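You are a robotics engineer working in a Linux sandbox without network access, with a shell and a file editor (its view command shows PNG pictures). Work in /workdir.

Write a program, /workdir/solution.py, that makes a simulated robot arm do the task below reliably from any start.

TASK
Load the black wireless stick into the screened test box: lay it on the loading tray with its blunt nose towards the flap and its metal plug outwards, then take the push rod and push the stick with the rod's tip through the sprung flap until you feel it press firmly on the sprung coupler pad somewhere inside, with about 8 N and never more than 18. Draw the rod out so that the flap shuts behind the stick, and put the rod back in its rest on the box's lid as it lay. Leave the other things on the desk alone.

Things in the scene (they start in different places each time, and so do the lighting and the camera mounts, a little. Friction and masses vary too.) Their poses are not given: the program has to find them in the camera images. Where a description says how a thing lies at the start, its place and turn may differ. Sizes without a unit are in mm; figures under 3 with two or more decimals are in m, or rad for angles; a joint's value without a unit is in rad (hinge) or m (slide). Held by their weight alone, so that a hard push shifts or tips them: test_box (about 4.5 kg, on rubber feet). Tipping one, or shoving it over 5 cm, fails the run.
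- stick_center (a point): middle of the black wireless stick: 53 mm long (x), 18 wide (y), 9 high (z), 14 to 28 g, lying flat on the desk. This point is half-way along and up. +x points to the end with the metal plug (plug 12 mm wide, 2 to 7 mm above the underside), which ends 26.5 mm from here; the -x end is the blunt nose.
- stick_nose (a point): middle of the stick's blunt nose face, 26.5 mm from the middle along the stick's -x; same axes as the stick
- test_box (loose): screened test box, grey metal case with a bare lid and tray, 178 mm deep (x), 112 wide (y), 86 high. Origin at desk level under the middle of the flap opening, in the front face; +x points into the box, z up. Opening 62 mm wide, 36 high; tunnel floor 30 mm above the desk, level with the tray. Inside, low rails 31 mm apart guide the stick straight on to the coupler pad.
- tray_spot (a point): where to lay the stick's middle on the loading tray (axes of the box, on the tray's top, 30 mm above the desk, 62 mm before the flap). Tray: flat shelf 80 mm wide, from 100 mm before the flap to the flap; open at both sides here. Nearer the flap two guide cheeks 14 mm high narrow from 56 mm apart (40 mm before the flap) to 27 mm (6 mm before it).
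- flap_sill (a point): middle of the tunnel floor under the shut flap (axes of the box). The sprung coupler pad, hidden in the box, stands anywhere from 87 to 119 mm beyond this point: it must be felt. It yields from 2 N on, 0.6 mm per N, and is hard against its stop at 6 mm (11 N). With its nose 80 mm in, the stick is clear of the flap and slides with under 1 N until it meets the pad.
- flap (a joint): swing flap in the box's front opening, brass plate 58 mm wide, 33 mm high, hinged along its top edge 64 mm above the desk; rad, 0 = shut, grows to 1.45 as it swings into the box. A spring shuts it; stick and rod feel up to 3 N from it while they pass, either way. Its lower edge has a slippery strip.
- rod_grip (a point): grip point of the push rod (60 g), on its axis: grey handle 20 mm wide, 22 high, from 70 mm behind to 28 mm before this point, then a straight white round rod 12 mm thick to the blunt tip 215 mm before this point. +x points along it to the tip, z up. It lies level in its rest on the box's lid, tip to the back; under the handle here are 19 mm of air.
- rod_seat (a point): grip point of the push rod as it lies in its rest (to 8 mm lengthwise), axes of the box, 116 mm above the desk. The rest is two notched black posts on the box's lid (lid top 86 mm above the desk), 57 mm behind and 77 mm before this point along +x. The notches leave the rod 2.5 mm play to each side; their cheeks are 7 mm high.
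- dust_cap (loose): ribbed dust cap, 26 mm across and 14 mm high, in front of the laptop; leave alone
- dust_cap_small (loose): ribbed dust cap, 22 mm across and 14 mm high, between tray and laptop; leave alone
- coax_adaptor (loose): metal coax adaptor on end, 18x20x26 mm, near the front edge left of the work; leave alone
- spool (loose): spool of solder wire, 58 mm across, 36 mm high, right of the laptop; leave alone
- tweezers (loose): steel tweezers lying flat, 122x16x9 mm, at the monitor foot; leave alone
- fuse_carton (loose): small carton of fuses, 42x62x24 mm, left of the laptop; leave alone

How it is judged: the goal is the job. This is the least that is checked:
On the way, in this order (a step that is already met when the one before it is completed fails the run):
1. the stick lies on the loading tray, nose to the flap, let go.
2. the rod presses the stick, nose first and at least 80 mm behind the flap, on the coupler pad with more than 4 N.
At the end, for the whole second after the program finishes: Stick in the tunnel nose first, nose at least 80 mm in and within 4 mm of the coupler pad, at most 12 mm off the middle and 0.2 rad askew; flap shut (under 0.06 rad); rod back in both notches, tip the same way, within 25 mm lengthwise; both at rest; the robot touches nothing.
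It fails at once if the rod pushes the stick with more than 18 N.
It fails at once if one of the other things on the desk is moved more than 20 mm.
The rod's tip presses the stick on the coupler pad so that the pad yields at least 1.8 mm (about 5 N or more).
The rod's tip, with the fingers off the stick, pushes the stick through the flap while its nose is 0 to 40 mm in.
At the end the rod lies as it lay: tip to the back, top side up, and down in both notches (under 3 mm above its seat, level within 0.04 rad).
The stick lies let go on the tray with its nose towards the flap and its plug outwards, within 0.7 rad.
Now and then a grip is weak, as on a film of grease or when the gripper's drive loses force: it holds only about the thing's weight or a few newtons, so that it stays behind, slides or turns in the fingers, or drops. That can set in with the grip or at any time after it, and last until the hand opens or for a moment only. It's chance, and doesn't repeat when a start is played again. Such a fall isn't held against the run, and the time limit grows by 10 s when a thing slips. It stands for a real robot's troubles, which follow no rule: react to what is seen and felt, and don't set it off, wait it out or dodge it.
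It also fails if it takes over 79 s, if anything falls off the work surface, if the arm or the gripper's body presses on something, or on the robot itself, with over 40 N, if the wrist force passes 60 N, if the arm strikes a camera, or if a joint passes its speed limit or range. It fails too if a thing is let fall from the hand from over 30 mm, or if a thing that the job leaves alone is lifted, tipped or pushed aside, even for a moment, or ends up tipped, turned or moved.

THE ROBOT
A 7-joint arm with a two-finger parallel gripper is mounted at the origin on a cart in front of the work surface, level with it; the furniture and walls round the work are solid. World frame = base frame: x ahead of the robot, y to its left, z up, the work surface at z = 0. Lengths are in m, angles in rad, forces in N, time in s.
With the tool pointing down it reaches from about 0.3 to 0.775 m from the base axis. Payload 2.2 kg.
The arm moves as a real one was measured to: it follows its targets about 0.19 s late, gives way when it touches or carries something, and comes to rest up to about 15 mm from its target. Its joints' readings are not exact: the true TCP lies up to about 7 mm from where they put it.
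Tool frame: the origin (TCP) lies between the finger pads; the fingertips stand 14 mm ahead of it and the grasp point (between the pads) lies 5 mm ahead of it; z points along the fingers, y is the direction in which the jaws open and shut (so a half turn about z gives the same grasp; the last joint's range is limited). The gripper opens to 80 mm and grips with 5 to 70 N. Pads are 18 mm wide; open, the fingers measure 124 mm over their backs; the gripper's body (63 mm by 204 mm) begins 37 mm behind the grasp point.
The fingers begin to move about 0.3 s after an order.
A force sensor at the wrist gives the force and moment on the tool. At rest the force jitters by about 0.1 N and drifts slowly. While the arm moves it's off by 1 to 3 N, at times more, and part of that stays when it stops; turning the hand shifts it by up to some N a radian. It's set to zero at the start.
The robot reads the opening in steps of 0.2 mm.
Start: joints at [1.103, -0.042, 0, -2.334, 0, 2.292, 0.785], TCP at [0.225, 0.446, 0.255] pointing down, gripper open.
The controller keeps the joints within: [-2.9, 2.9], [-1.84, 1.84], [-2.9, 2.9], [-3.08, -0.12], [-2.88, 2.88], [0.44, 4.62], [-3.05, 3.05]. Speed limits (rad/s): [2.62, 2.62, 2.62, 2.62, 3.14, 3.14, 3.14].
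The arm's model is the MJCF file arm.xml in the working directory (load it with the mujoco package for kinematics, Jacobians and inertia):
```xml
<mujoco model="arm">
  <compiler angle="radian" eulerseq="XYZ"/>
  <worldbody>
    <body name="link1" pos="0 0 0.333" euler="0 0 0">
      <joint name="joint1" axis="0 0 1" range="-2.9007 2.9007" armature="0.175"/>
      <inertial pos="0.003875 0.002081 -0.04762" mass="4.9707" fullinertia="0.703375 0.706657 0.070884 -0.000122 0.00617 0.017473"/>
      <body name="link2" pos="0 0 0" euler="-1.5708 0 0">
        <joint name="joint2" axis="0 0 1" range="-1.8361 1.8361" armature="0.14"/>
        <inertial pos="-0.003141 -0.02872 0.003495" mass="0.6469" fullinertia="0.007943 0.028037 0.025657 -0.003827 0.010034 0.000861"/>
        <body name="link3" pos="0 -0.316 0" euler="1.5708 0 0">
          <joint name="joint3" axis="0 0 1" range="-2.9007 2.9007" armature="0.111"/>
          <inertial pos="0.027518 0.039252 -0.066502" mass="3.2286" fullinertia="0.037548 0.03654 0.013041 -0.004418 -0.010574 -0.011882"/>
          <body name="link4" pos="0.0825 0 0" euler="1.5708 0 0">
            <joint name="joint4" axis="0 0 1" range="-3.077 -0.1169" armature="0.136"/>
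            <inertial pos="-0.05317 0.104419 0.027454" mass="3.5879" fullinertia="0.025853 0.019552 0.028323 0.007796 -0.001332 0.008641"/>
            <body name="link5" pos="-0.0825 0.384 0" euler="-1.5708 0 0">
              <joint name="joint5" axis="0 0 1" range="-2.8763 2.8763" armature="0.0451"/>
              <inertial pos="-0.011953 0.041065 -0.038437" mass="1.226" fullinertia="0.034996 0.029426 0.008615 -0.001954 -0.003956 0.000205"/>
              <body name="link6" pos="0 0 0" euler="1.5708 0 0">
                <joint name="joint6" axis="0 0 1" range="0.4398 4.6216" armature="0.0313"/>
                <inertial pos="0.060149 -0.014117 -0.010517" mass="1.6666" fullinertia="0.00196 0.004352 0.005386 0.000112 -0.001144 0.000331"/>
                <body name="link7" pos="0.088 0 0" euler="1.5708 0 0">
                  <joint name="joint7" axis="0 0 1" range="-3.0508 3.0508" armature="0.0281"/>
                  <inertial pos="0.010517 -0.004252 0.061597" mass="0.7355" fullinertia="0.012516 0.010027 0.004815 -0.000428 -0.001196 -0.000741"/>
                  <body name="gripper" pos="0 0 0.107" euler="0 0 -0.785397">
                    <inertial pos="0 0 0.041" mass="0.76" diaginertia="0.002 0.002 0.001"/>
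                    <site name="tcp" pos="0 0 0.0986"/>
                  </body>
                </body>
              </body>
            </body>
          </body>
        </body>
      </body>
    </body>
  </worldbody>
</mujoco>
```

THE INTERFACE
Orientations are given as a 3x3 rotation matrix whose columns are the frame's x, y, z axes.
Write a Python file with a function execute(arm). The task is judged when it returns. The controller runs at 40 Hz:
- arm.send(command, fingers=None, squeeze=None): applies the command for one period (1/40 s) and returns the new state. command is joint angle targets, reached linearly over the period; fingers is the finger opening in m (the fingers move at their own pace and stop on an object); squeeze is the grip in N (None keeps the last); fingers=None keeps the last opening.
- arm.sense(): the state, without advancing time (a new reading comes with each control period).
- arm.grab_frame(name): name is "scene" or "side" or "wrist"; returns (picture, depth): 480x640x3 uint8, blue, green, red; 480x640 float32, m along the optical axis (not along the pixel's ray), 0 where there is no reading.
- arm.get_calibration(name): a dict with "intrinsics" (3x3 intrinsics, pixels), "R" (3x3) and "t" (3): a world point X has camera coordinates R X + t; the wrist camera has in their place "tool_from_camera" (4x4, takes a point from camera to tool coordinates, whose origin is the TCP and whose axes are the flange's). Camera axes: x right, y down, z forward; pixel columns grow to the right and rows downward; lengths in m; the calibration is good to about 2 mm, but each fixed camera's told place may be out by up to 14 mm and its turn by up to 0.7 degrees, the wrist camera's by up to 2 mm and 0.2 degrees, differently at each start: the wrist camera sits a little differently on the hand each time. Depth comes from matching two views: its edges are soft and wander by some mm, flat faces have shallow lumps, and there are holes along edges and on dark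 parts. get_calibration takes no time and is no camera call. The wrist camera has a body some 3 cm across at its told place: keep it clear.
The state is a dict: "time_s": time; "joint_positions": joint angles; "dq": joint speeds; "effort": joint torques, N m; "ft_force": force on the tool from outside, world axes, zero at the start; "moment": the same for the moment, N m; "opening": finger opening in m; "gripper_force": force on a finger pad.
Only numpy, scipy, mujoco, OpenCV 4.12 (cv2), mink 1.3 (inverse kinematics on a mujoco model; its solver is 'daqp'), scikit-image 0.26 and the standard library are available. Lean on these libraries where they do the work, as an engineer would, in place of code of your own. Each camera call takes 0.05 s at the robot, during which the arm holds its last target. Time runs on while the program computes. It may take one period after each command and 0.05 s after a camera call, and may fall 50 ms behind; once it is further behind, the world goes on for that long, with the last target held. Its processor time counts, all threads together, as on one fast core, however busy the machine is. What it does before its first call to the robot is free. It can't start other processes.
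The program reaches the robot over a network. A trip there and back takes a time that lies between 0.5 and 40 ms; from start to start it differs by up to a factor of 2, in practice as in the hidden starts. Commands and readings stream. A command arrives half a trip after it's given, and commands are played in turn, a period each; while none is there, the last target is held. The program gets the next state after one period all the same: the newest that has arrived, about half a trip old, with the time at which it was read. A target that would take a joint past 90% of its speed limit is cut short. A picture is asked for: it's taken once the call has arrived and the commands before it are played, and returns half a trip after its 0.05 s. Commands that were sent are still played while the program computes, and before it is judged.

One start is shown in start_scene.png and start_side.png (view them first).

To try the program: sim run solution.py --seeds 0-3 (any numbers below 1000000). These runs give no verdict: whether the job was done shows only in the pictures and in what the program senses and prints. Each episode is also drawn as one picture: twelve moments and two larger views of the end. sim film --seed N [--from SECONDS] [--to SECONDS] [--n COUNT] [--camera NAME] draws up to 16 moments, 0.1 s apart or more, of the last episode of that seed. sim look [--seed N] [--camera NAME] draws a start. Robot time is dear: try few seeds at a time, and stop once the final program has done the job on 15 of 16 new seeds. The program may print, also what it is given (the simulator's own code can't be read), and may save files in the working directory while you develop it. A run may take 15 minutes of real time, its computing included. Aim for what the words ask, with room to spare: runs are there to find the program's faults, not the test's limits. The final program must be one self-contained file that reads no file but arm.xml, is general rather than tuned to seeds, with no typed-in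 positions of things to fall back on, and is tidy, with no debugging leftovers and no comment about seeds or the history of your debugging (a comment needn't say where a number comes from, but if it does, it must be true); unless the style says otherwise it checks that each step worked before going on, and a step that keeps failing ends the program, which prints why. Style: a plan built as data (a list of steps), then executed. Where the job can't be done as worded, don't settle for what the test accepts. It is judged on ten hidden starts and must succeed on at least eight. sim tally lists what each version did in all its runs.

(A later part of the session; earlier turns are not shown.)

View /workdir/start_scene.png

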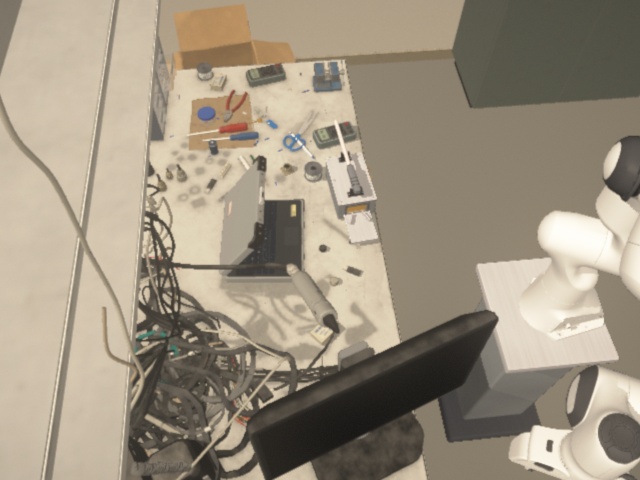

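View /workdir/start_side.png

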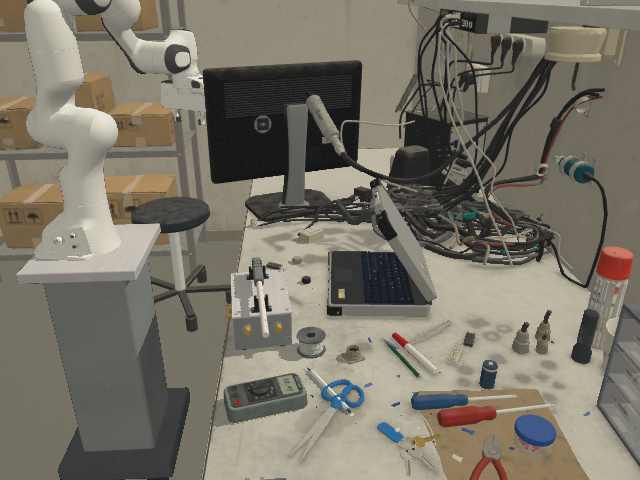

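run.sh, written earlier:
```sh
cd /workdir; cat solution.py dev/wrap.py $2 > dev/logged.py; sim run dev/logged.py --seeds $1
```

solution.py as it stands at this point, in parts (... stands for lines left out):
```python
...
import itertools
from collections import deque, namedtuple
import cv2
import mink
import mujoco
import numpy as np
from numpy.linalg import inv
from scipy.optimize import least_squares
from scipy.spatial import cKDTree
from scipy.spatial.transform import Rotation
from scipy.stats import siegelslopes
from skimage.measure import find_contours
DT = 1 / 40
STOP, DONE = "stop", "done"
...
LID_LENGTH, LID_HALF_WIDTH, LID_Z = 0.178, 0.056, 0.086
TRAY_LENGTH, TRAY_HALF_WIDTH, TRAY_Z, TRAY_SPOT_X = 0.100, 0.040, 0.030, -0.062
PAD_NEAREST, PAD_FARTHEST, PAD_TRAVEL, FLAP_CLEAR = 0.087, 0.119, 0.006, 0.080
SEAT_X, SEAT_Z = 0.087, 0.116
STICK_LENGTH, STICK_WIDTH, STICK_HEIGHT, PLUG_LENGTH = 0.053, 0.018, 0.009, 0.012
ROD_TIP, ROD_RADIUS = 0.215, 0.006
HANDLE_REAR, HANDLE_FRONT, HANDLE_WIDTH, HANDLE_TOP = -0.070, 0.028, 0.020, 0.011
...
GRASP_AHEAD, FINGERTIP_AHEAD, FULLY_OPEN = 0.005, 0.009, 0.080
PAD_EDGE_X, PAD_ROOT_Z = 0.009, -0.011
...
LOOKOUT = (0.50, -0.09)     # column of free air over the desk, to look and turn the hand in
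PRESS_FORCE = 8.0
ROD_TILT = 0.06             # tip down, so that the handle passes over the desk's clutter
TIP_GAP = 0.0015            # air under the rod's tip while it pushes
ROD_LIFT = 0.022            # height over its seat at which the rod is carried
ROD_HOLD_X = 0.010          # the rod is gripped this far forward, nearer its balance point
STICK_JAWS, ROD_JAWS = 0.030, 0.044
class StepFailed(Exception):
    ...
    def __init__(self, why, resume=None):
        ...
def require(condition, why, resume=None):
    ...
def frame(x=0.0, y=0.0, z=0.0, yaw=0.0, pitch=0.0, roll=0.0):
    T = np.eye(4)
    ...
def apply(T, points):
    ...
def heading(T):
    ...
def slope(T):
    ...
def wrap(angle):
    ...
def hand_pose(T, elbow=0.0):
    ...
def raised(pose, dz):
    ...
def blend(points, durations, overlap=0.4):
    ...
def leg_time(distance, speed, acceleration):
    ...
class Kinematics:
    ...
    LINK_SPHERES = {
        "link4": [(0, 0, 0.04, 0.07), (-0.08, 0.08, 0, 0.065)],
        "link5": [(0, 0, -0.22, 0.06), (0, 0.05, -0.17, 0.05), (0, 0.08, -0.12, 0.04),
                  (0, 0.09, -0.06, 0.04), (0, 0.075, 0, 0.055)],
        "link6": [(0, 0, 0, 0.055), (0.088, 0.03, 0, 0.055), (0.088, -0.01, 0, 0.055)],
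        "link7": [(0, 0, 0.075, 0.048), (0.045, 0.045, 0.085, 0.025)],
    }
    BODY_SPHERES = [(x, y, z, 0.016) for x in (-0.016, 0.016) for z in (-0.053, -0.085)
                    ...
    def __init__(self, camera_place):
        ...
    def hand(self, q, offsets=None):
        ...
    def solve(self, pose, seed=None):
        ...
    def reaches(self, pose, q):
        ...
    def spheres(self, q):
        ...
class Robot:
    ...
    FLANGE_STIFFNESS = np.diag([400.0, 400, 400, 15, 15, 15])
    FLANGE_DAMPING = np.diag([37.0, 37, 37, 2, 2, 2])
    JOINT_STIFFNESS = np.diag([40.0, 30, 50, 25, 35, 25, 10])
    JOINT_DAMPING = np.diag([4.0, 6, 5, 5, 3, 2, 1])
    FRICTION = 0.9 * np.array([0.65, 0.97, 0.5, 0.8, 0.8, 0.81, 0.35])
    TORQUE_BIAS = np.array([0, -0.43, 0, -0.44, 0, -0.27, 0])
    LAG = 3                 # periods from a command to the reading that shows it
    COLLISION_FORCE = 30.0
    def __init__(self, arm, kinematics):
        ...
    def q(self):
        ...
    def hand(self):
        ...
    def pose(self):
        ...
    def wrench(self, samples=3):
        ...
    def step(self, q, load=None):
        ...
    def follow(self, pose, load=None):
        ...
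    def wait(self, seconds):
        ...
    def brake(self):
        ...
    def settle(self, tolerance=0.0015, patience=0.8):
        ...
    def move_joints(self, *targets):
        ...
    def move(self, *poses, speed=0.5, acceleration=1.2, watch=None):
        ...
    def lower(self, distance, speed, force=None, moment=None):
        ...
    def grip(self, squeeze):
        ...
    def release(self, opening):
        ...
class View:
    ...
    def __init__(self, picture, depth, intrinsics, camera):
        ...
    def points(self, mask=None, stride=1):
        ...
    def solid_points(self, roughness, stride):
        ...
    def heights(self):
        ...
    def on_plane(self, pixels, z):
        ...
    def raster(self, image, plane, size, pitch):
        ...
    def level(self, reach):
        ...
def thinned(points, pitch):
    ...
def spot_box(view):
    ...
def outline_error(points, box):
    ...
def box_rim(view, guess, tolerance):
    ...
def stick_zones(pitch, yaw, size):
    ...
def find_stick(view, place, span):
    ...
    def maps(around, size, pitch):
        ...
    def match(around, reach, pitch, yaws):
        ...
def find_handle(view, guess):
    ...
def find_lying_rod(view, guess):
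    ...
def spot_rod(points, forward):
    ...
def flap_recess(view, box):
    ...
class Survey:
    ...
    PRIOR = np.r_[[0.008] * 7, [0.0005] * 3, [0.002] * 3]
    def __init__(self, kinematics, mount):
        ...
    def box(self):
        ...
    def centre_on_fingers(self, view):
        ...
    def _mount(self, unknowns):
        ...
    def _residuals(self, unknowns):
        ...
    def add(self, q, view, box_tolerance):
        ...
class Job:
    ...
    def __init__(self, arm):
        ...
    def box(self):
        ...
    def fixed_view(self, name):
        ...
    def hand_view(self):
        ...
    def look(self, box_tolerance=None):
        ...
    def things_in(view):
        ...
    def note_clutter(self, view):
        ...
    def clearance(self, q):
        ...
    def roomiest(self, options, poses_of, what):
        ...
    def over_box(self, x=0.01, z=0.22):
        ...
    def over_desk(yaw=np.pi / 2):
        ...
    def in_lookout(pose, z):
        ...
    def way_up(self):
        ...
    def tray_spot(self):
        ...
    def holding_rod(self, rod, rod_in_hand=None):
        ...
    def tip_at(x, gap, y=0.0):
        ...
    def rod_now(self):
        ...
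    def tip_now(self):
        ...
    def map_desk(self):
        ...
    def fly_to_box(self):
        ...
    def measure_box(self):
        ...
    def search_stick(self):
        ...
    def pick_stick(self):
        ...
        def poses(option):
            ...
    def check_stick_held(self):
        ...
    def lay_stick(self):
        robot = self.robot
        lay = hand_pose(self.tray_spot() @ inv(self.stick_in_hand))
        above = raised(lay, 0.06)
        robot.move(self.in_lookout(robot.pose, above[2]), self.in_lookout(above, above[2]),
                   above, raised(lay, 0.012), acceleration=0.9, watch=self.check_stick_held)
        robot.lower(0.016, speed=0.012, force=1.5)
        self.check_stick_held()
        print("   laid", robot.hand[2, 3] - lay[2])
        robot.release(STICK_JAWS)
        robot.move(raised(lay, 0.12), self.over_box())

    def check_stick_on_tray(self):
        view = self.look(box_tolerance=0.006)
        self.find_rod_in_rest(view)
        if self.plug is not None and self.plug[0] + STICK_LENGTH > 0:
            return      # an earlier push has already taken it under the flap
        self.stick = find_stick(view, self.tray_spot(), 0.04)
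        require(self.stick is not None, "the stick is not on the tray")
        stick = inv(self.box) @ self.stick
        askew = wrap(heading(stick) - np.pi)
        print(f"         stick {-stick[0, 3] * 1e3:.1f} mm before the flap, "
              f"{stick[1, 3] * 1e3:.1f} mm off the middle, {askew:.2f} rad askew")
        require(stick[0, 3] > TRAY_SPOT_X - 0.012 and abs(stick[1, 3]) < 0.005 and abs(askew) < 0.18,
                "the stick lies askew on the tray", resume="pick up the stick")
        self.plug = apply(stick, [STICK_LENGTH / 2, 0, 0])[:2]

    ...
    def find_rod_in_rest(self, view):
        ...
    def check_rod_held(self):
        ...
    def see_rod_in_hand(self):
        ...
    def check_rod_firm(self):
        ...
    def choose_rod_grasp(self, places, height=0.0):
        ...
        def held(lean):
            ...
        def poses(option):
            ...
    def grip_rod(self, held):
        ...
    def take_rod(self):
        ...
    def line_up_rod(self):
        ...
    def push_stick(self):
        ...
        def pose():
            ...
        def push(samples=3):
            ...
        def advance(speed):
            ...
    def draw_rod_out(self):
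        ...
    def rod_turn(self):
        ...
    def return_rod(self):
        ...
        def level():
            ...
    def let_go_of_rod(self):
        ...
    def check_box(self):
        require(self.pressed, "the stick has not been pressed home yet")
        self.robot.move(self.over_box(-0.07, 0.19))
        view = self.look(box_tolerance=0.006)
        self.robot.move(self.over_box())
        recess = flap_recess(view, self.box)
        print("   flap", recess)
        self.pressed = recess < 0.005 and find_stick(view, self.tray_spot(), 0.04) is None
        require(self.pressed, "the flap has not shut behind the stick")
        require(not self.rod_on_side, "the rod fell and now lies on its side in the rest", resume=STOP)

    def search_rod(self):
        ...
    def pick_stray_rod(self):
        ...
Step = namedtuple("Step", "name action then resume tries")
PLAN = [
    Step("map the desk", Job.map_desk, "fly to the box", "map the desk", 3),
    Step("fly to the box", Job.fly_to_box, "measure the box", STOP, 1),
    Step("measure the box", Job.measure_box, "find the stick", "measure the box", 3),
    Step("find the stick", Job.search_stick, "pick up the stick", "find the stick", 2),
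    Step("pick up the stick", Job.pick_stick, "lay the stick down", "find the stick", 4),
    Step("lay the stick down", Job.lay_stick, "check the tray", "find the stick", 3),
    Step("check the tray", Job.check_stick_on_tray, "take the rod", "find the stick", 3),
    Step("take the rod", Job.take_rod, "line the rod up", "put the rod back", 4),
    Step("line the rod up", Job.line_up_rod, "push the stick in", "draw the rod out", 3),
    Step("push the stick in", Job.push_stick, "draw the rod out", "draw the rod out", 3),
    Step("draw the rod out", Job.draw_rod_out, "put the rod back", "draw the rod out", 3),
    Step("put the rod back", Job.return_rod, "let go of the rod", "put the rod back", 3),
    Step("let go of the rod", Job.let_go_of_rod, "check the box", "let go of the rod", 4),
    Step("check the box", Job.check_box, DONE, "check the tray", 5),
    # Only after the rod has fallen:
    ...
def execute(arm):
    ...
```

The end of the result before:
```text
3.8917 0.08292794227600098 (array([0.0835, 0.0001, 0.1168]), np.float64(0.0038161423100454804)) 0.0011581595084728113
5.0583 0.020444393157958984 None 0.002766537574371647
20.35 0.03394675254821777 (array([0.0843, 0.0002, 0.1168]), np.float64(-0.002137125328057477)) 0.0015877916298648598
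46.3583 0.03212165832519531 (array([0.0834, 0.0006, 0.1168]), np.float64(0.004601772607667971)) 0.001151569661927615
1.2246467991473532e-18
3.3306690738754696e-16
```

```bash
cd /workdir; python - <<'E'
s=open('solution.py').read()
def rep(a,b):
    global s
    assert s.count(a)==1,(s.count(a),a)
    s=s.replace(a,b)
rep('''        robot.move(raised(lay, 0.12), self.over_box())
''','')
rep('''    def check_stick_on_tray(self):
''','''    def check_stick_on_tray(self):
        self.robot.move(*self.way_up(), self.over_box())
''')
rep('''        self.robot.move(self.over_box())
        recess''','''        recess''')
open('solution.py','w').write(s)
E
time bash dev/run.sh 34,15,0,7
```

```text
seed 34: stopped at 47.08 s: the program stopped with an error, or used up its computing time (47.08 s, 0.48 s of it while the program computed)
  peaks (forces smoothed over 0.04 s; joint_speed as a share of its limit): {'wrist_N': 11.44, 'joint_speed': 0.6}
  printed:
    Traceback (most recent call last):
      File "/workdir/dev/logged.py", line 1214, in execute
        _pk.dump(dict(log=a.log,fr=a.fr,cal={n:arm.get_calibration(n) for n in('wrist','scene','side')},unk=a.job.survey.unknowns,rod=a.job.rod_in_hand),open(fn,'wb'))
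        ~~~~~~~~^^^^^^^^^^^^^^^^^^^^^^^^^^^^^^^^^^^^^^^^^^^^^^^^^^^^^^^^^^^^^^^^^^^^^^^^^^^^^^^^^^^^^^^^^^^^^^^^^^^^^^^^^^^^^^^^^^^^^^^^^^^^^^^^^^^^^^^^^^^^^^^^^^^^^^^
    OSError: [Errno 27] File too large
      0.0 s  map the desk
       mount [-1.47 -0.29  0.23]
      0.0 s  fly to the box
      3.4 s  measure the box
             rod 2.9 mm along, 0.6 mm across, 1.0 mm above its seat, slope -0.002 -0.006092963434889124
      3.8 s  find the stick
       stick score 0.54 [0.94 0.  ]
      5.2 s  pick up the stick
       room 0.022 (0, 0, 0.5)
       stick score 0.66 [0.98 0.01]
     10.3 s  lay the stick down
       laid 0.001284367547872256
     14.6 s  check the tray
             rod 4.0 mm along, 0.4 mm across, 1.0 mm above its seat, slope -0.001 0.002942838425462773
       stick score 0.72 [0.96 0.01]
             stick 62.0 mm before the flap, 0.6 mm off the middle, -0.01 rad askew
     16.2 s  take the rod
       room 0.019 (0, 0.9)
       handle err [3.09 0.   0.1 ] 0.0015 0.019680000000000003
     20.2 s  line the rod up
       tip touch True -0.0005436416750052315
     25.2 s  push the stick in
             pressed with 8.0 N (besides 1.8 N of drag), nose 110 mm in
     36.7 s  draw the rod out
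     38.9 s  put the rod back
       seated 0.0007080031905494083
     43.0 s  let go of the rod
             rod 2.4 mm along, -0.6 mm across, 1.0 mm above its seat, slope -0.000 0.005967363677965922
     46.0 s  check the box
       flap 0.0021881850704406347
    The stick is loaded and the rod is back in its rest.
    /workdir/data/r_19489_1999.pkl [0.0, 1.0, 2.7, 2.8, 16.7, -4.3, -12.9, 0.0, -0.0, 0.4, -0.4, -0.3, -0.8, 501.6, -218.6, -1496.1]
seed 15: stopped at 48.70 s: the program stopped with an error, or used up its computing time (48.7 s, 0.71 s of it while the program computed)
  peaks (forces smoothed over 0.04 s; joint_speed as a share of its limit): {'wrist_N': 11.46, 'joint_speed': 0.6}
  printed:
    Traceback (most recent call last):
      File "/workdir/dev/logged.py", line 1214, in execute
        _pk.dump(dict(log=a.log,fr=a.fr,cal={n:arm.get_calibration(n) for n in('wrist','scene','side')},unk=a.job.survey.unknowns,rod=a.job.rod_in_hand),open(fn,'wb'))
        ~~~~~~~~^^^^^^^^^^^^^^^^^^^^^^^^^^^^^^^^^^^^^^^^^^^^^^^^^^^^^^^^^^^^^^^^^^^^^^^^^^^^^^^^^^^^^^^^^^^^^^^^^^^^^^^^^^^^^^^^^^^^^^^^^^^^^^^^^^^^^^^^^^^^^^^^^^^^^^^
    OSError: [Errno 27] File too large
      0.0 s  map the desk
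       mount [ 0.34 -1.23 -0.85]
      0.0 s  fly to the box
      3.5 s  measure the box
             rod -7.2 mm along, -0.3 mm across, 0.7 mm above its seat, slope -0.000 -0.0009829868644395826
      4.2 s  find the stick
       stick score 0.5 [0.95 0.01]
      5.5 s  pick up the stick
       room 0.005 (0, 0.2, 0)
       stick score 0.6 [0.86 0.01]
     10.7 s  lay the stick down
       laid 0.0002329093769585372
     15.0 s  check the tray
             rod -7.7 mm along, 0.1 mm across, 0.6 mm above its seat, slope -0.002 -0.0067663147564991965
       stick score 0.62 [0.94 0.01]
             stick 61.5 mm before the flap, 2.1 mm off the middle, -0.01 rad askew
     16.9 s  take the rod
       room 0.012 (0, 0.9)
       handle err [ 1.38  0.   -0.05] 0.0033 0.019680000000000003
     21.4 s  line the rod up
       tip touch True -0.00011702131153950614
     26.3 s  push the stick in
             pressed with 7.7 N (besides 1.7 N of drag), nose 111 mm in
     38.0 s  draw the rod out
     40.3 s  put the rod back
       seated 0.00043039169407610434
     44.5 s  let go of the rod
             rod -6.4 mm along, -0.0 mm across, 0.7 mm above its seat, slope 0.002 0.002450318384606943
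     47.5 s  check the box
       flap 0.0026339400333128538
    The stick is loaded and the rod is back in its rest.
    /workdir/data/r_19506_2002.pkl [0.0, -0.7, 4.0, -0.9, 17.4, -2.5, -14.7, 0.1, 0.1, 0.4, -3.1, 2.2, -0.9, 480.8, -222.1, -1624.9]
seed 0: stopped at 46.72 s: the program stopped with an error, or used up its computing time (46.72 s, 0.77 s of it while the program computed)
  peaks (forces smoothed over 0.04 s; joint_speed as a share of its limit): {'wrist_N': 11.78, 'joint_speed': 0.6}
  printed:
    Traceback (most recent call last):
      File "/workdir/dev/logged.py", line 1214, in execute
        _pk.dump(dict(log=a.log,fr=a.fr,cal={n:arm.get_calibration(n) for n in('wrist','scene','side')},unk=a.job.survey.unknowns,rod=a.job.rod_in_hand),open(fn,'wb'))
        ~~~~~~~~^^^^^^^^^^^^^^^^^^^^^^^^^^^^^^^^^^^^^^^^^^^^^^^^^^^^^^^^^^^^^^^^^^^^^^^^^^^^^^^^^^^^^^^^^^^^^^^^^^^^^^^^^^^^^^^^^^^^^^^^^^^^^^^^^^^^^^^^^^^^^^^^^^^^^^^
    OSError: [Errno 27] File too large
      0.0 s  map the desk
       mount [-1.5   1.33 -0.01]
      0.0 s  fly to the box
      3.6 s  measure the box
             rod 5.7 mm along, -0.4 mm across, 1.3 mm above its seat, slope 0.001 -0.004047745879779696
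      4.0 s  find the stick
       stick score 0.47 [0.61 0.02]
      5.2 s  pick up the stick
       room 0.014 (0, -0.2, 0)
       stick score 0.45 [0.92 0.  ]
     10.4 s  lay the stick down
       laid 0.0001999152389186576
     14.7 s  check the tray
             rod 5.4 mm along, 1.2 mm across, 1.1 mm above its seat, slope -0.003 0.00432606818171686
       stick score 0.68 [0.95 0.02]
             stick 62.0 mm before the flap, 0.7 mm off the middle, -0.03 rad askew
     16.2 s  take the rod
       room 0.012 (0, 0.3)
       handle err [ 0.83  0.   -1.33] -0.0001 0.019680000000000003
     19.5 s  line the rod up
       tip touch True -0.001963805067830506
     24.6 s  push the stick in
             pressed with 8.0 N (besides 2.4 N of drag), nose 119 mm in
     37.0 s  draw the rod out
     39.5 s  put the rod back
       seated -0.0002296150775830258
     43.2 s  let go of the rod
             rod 5.6 mm along, -0.2 mm across, 1.1 mm above its seat, slope -0.000 0.006076723876334308
     45.5 s  check the box
       flap 0.002180537227012419
    The stick is loaded and the rod is back in its rest.
    /workdir/data/r_19476_2003.pkl [-0.0, 3.4, 2.6, 6.2, 19.0, -2.9, -15.2, -0.2, 0.0, 0.4, -1.8, 0.3, -0.9, 513.6, -262.6, -1635.7]
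seed 7: stopped at 44.55 s: the program stopped with an error, or used up its computing time (44.55 s, 0.7 s of it while the program computed)
  peaks (forces smoothed over 0.04 s; joint_speed as a share of its limit): {'wrist_N': 11.55, 'joint_speed': 0.63}
  printed:
    Traceback (most recent call last):
      File "/workdir/dev/logged.py", line 1214, in execute
        _pk.dump(dict(log=a.log,fr=a.fr,cal={n:arm.get_calibration(n) for n in('wrist','scene','side')},unk=a.job.survey.unknowns,rod=a.job.rod_in_hand),open(fn,'wb'))
        ~~~~~~~~^^^^^^^^^^^^^^^^^^^^^^^^^^^^^^^^^^^^^^^^^^^^^^^^^^^^^^^^^^^^^^^^^^^^^^^^^^^^^^^^^^^^^^^^^^^^^^^^^^^^^^^^^^^^^^^^^^^^^^^^^^^^^^^^^^^^^^^^^^^^^^^^^^^^^^^
    OSError: [Errno 27] File too large
      0.0 s  map the desk
       mount [-0.38  0.07  0.14]
      0.0 s  fly to the box
      3.9 s  measure the box
             rod 5.7 mm along, -0.1 mm across, 0.7 mm above its seat, slope -0.005 -0.00582977718508737
      4.3 s  find the stick
       stick score 0.59 [0.8  0.01]
      5.8 s  pick up the stick
       room 0.02 (0, 0, 0)
       stick score 0.73 [0.98 0.01]
     11.1 s  lay the stick down
       laid 0.0003245295737005077
     15.8 s  check the tray
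             rod 4.7 mm along, 0.3 mm across, 1.1 mm above its seat, slope 0.004 -0.0032483314432628775
       stick score 0.72 [0.96 0.01]
             stick 61.5 mm before the flap, 0.1 mm off the middle, -0.01 rad askew
     17.4 s  take the rod
       room 0.026 (0, 0)
       handle err [ 1.17  0.   -0.63] -0.0008 0.019680000000000003
     20.5 s  line the rod up
       tip touch True -0.001416018387783569
     25.3 s  push the stick in
             pressed with 7.7 N (besides 2.3 N of drag), nose 102 mm in
     34.9 s  draw the rod out
     37.0 s  put the rod back
       seated 0.00015686944230210165
     40.7 s  let go of the rod
             rod 5.3 mm along, -0.6 mm across, 0.9 mm above its seat, slope -0.000 -0.007573374287649968
     43.1 s  check the box
       flap 0.0018849333965853254
    The stick is loaded and the rod is back in its rest.
    /workdir/data/r_19474_2000.pkl [0.0, 7.3, 5.1, 10.9, 19.6, -3.8, -13.2, -0.1, 0.0, 0.4, 1.1, 1.6, -0.8, 496.6, -380.9, -1587.6]
seed 0 drawn, picture: /workdir/pics/film_11_0.png
seed 7 drawn, picture: /workdir/pics/film_11_7.png
seed 15 drawn, picture: /workdir/pics/film_11_15.png
seed 34 drawn, picture: /workdir/pics/film_11_34.png
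4 run

real	3m28.478s
user	0m0.052s
sys	0m0.019s
```

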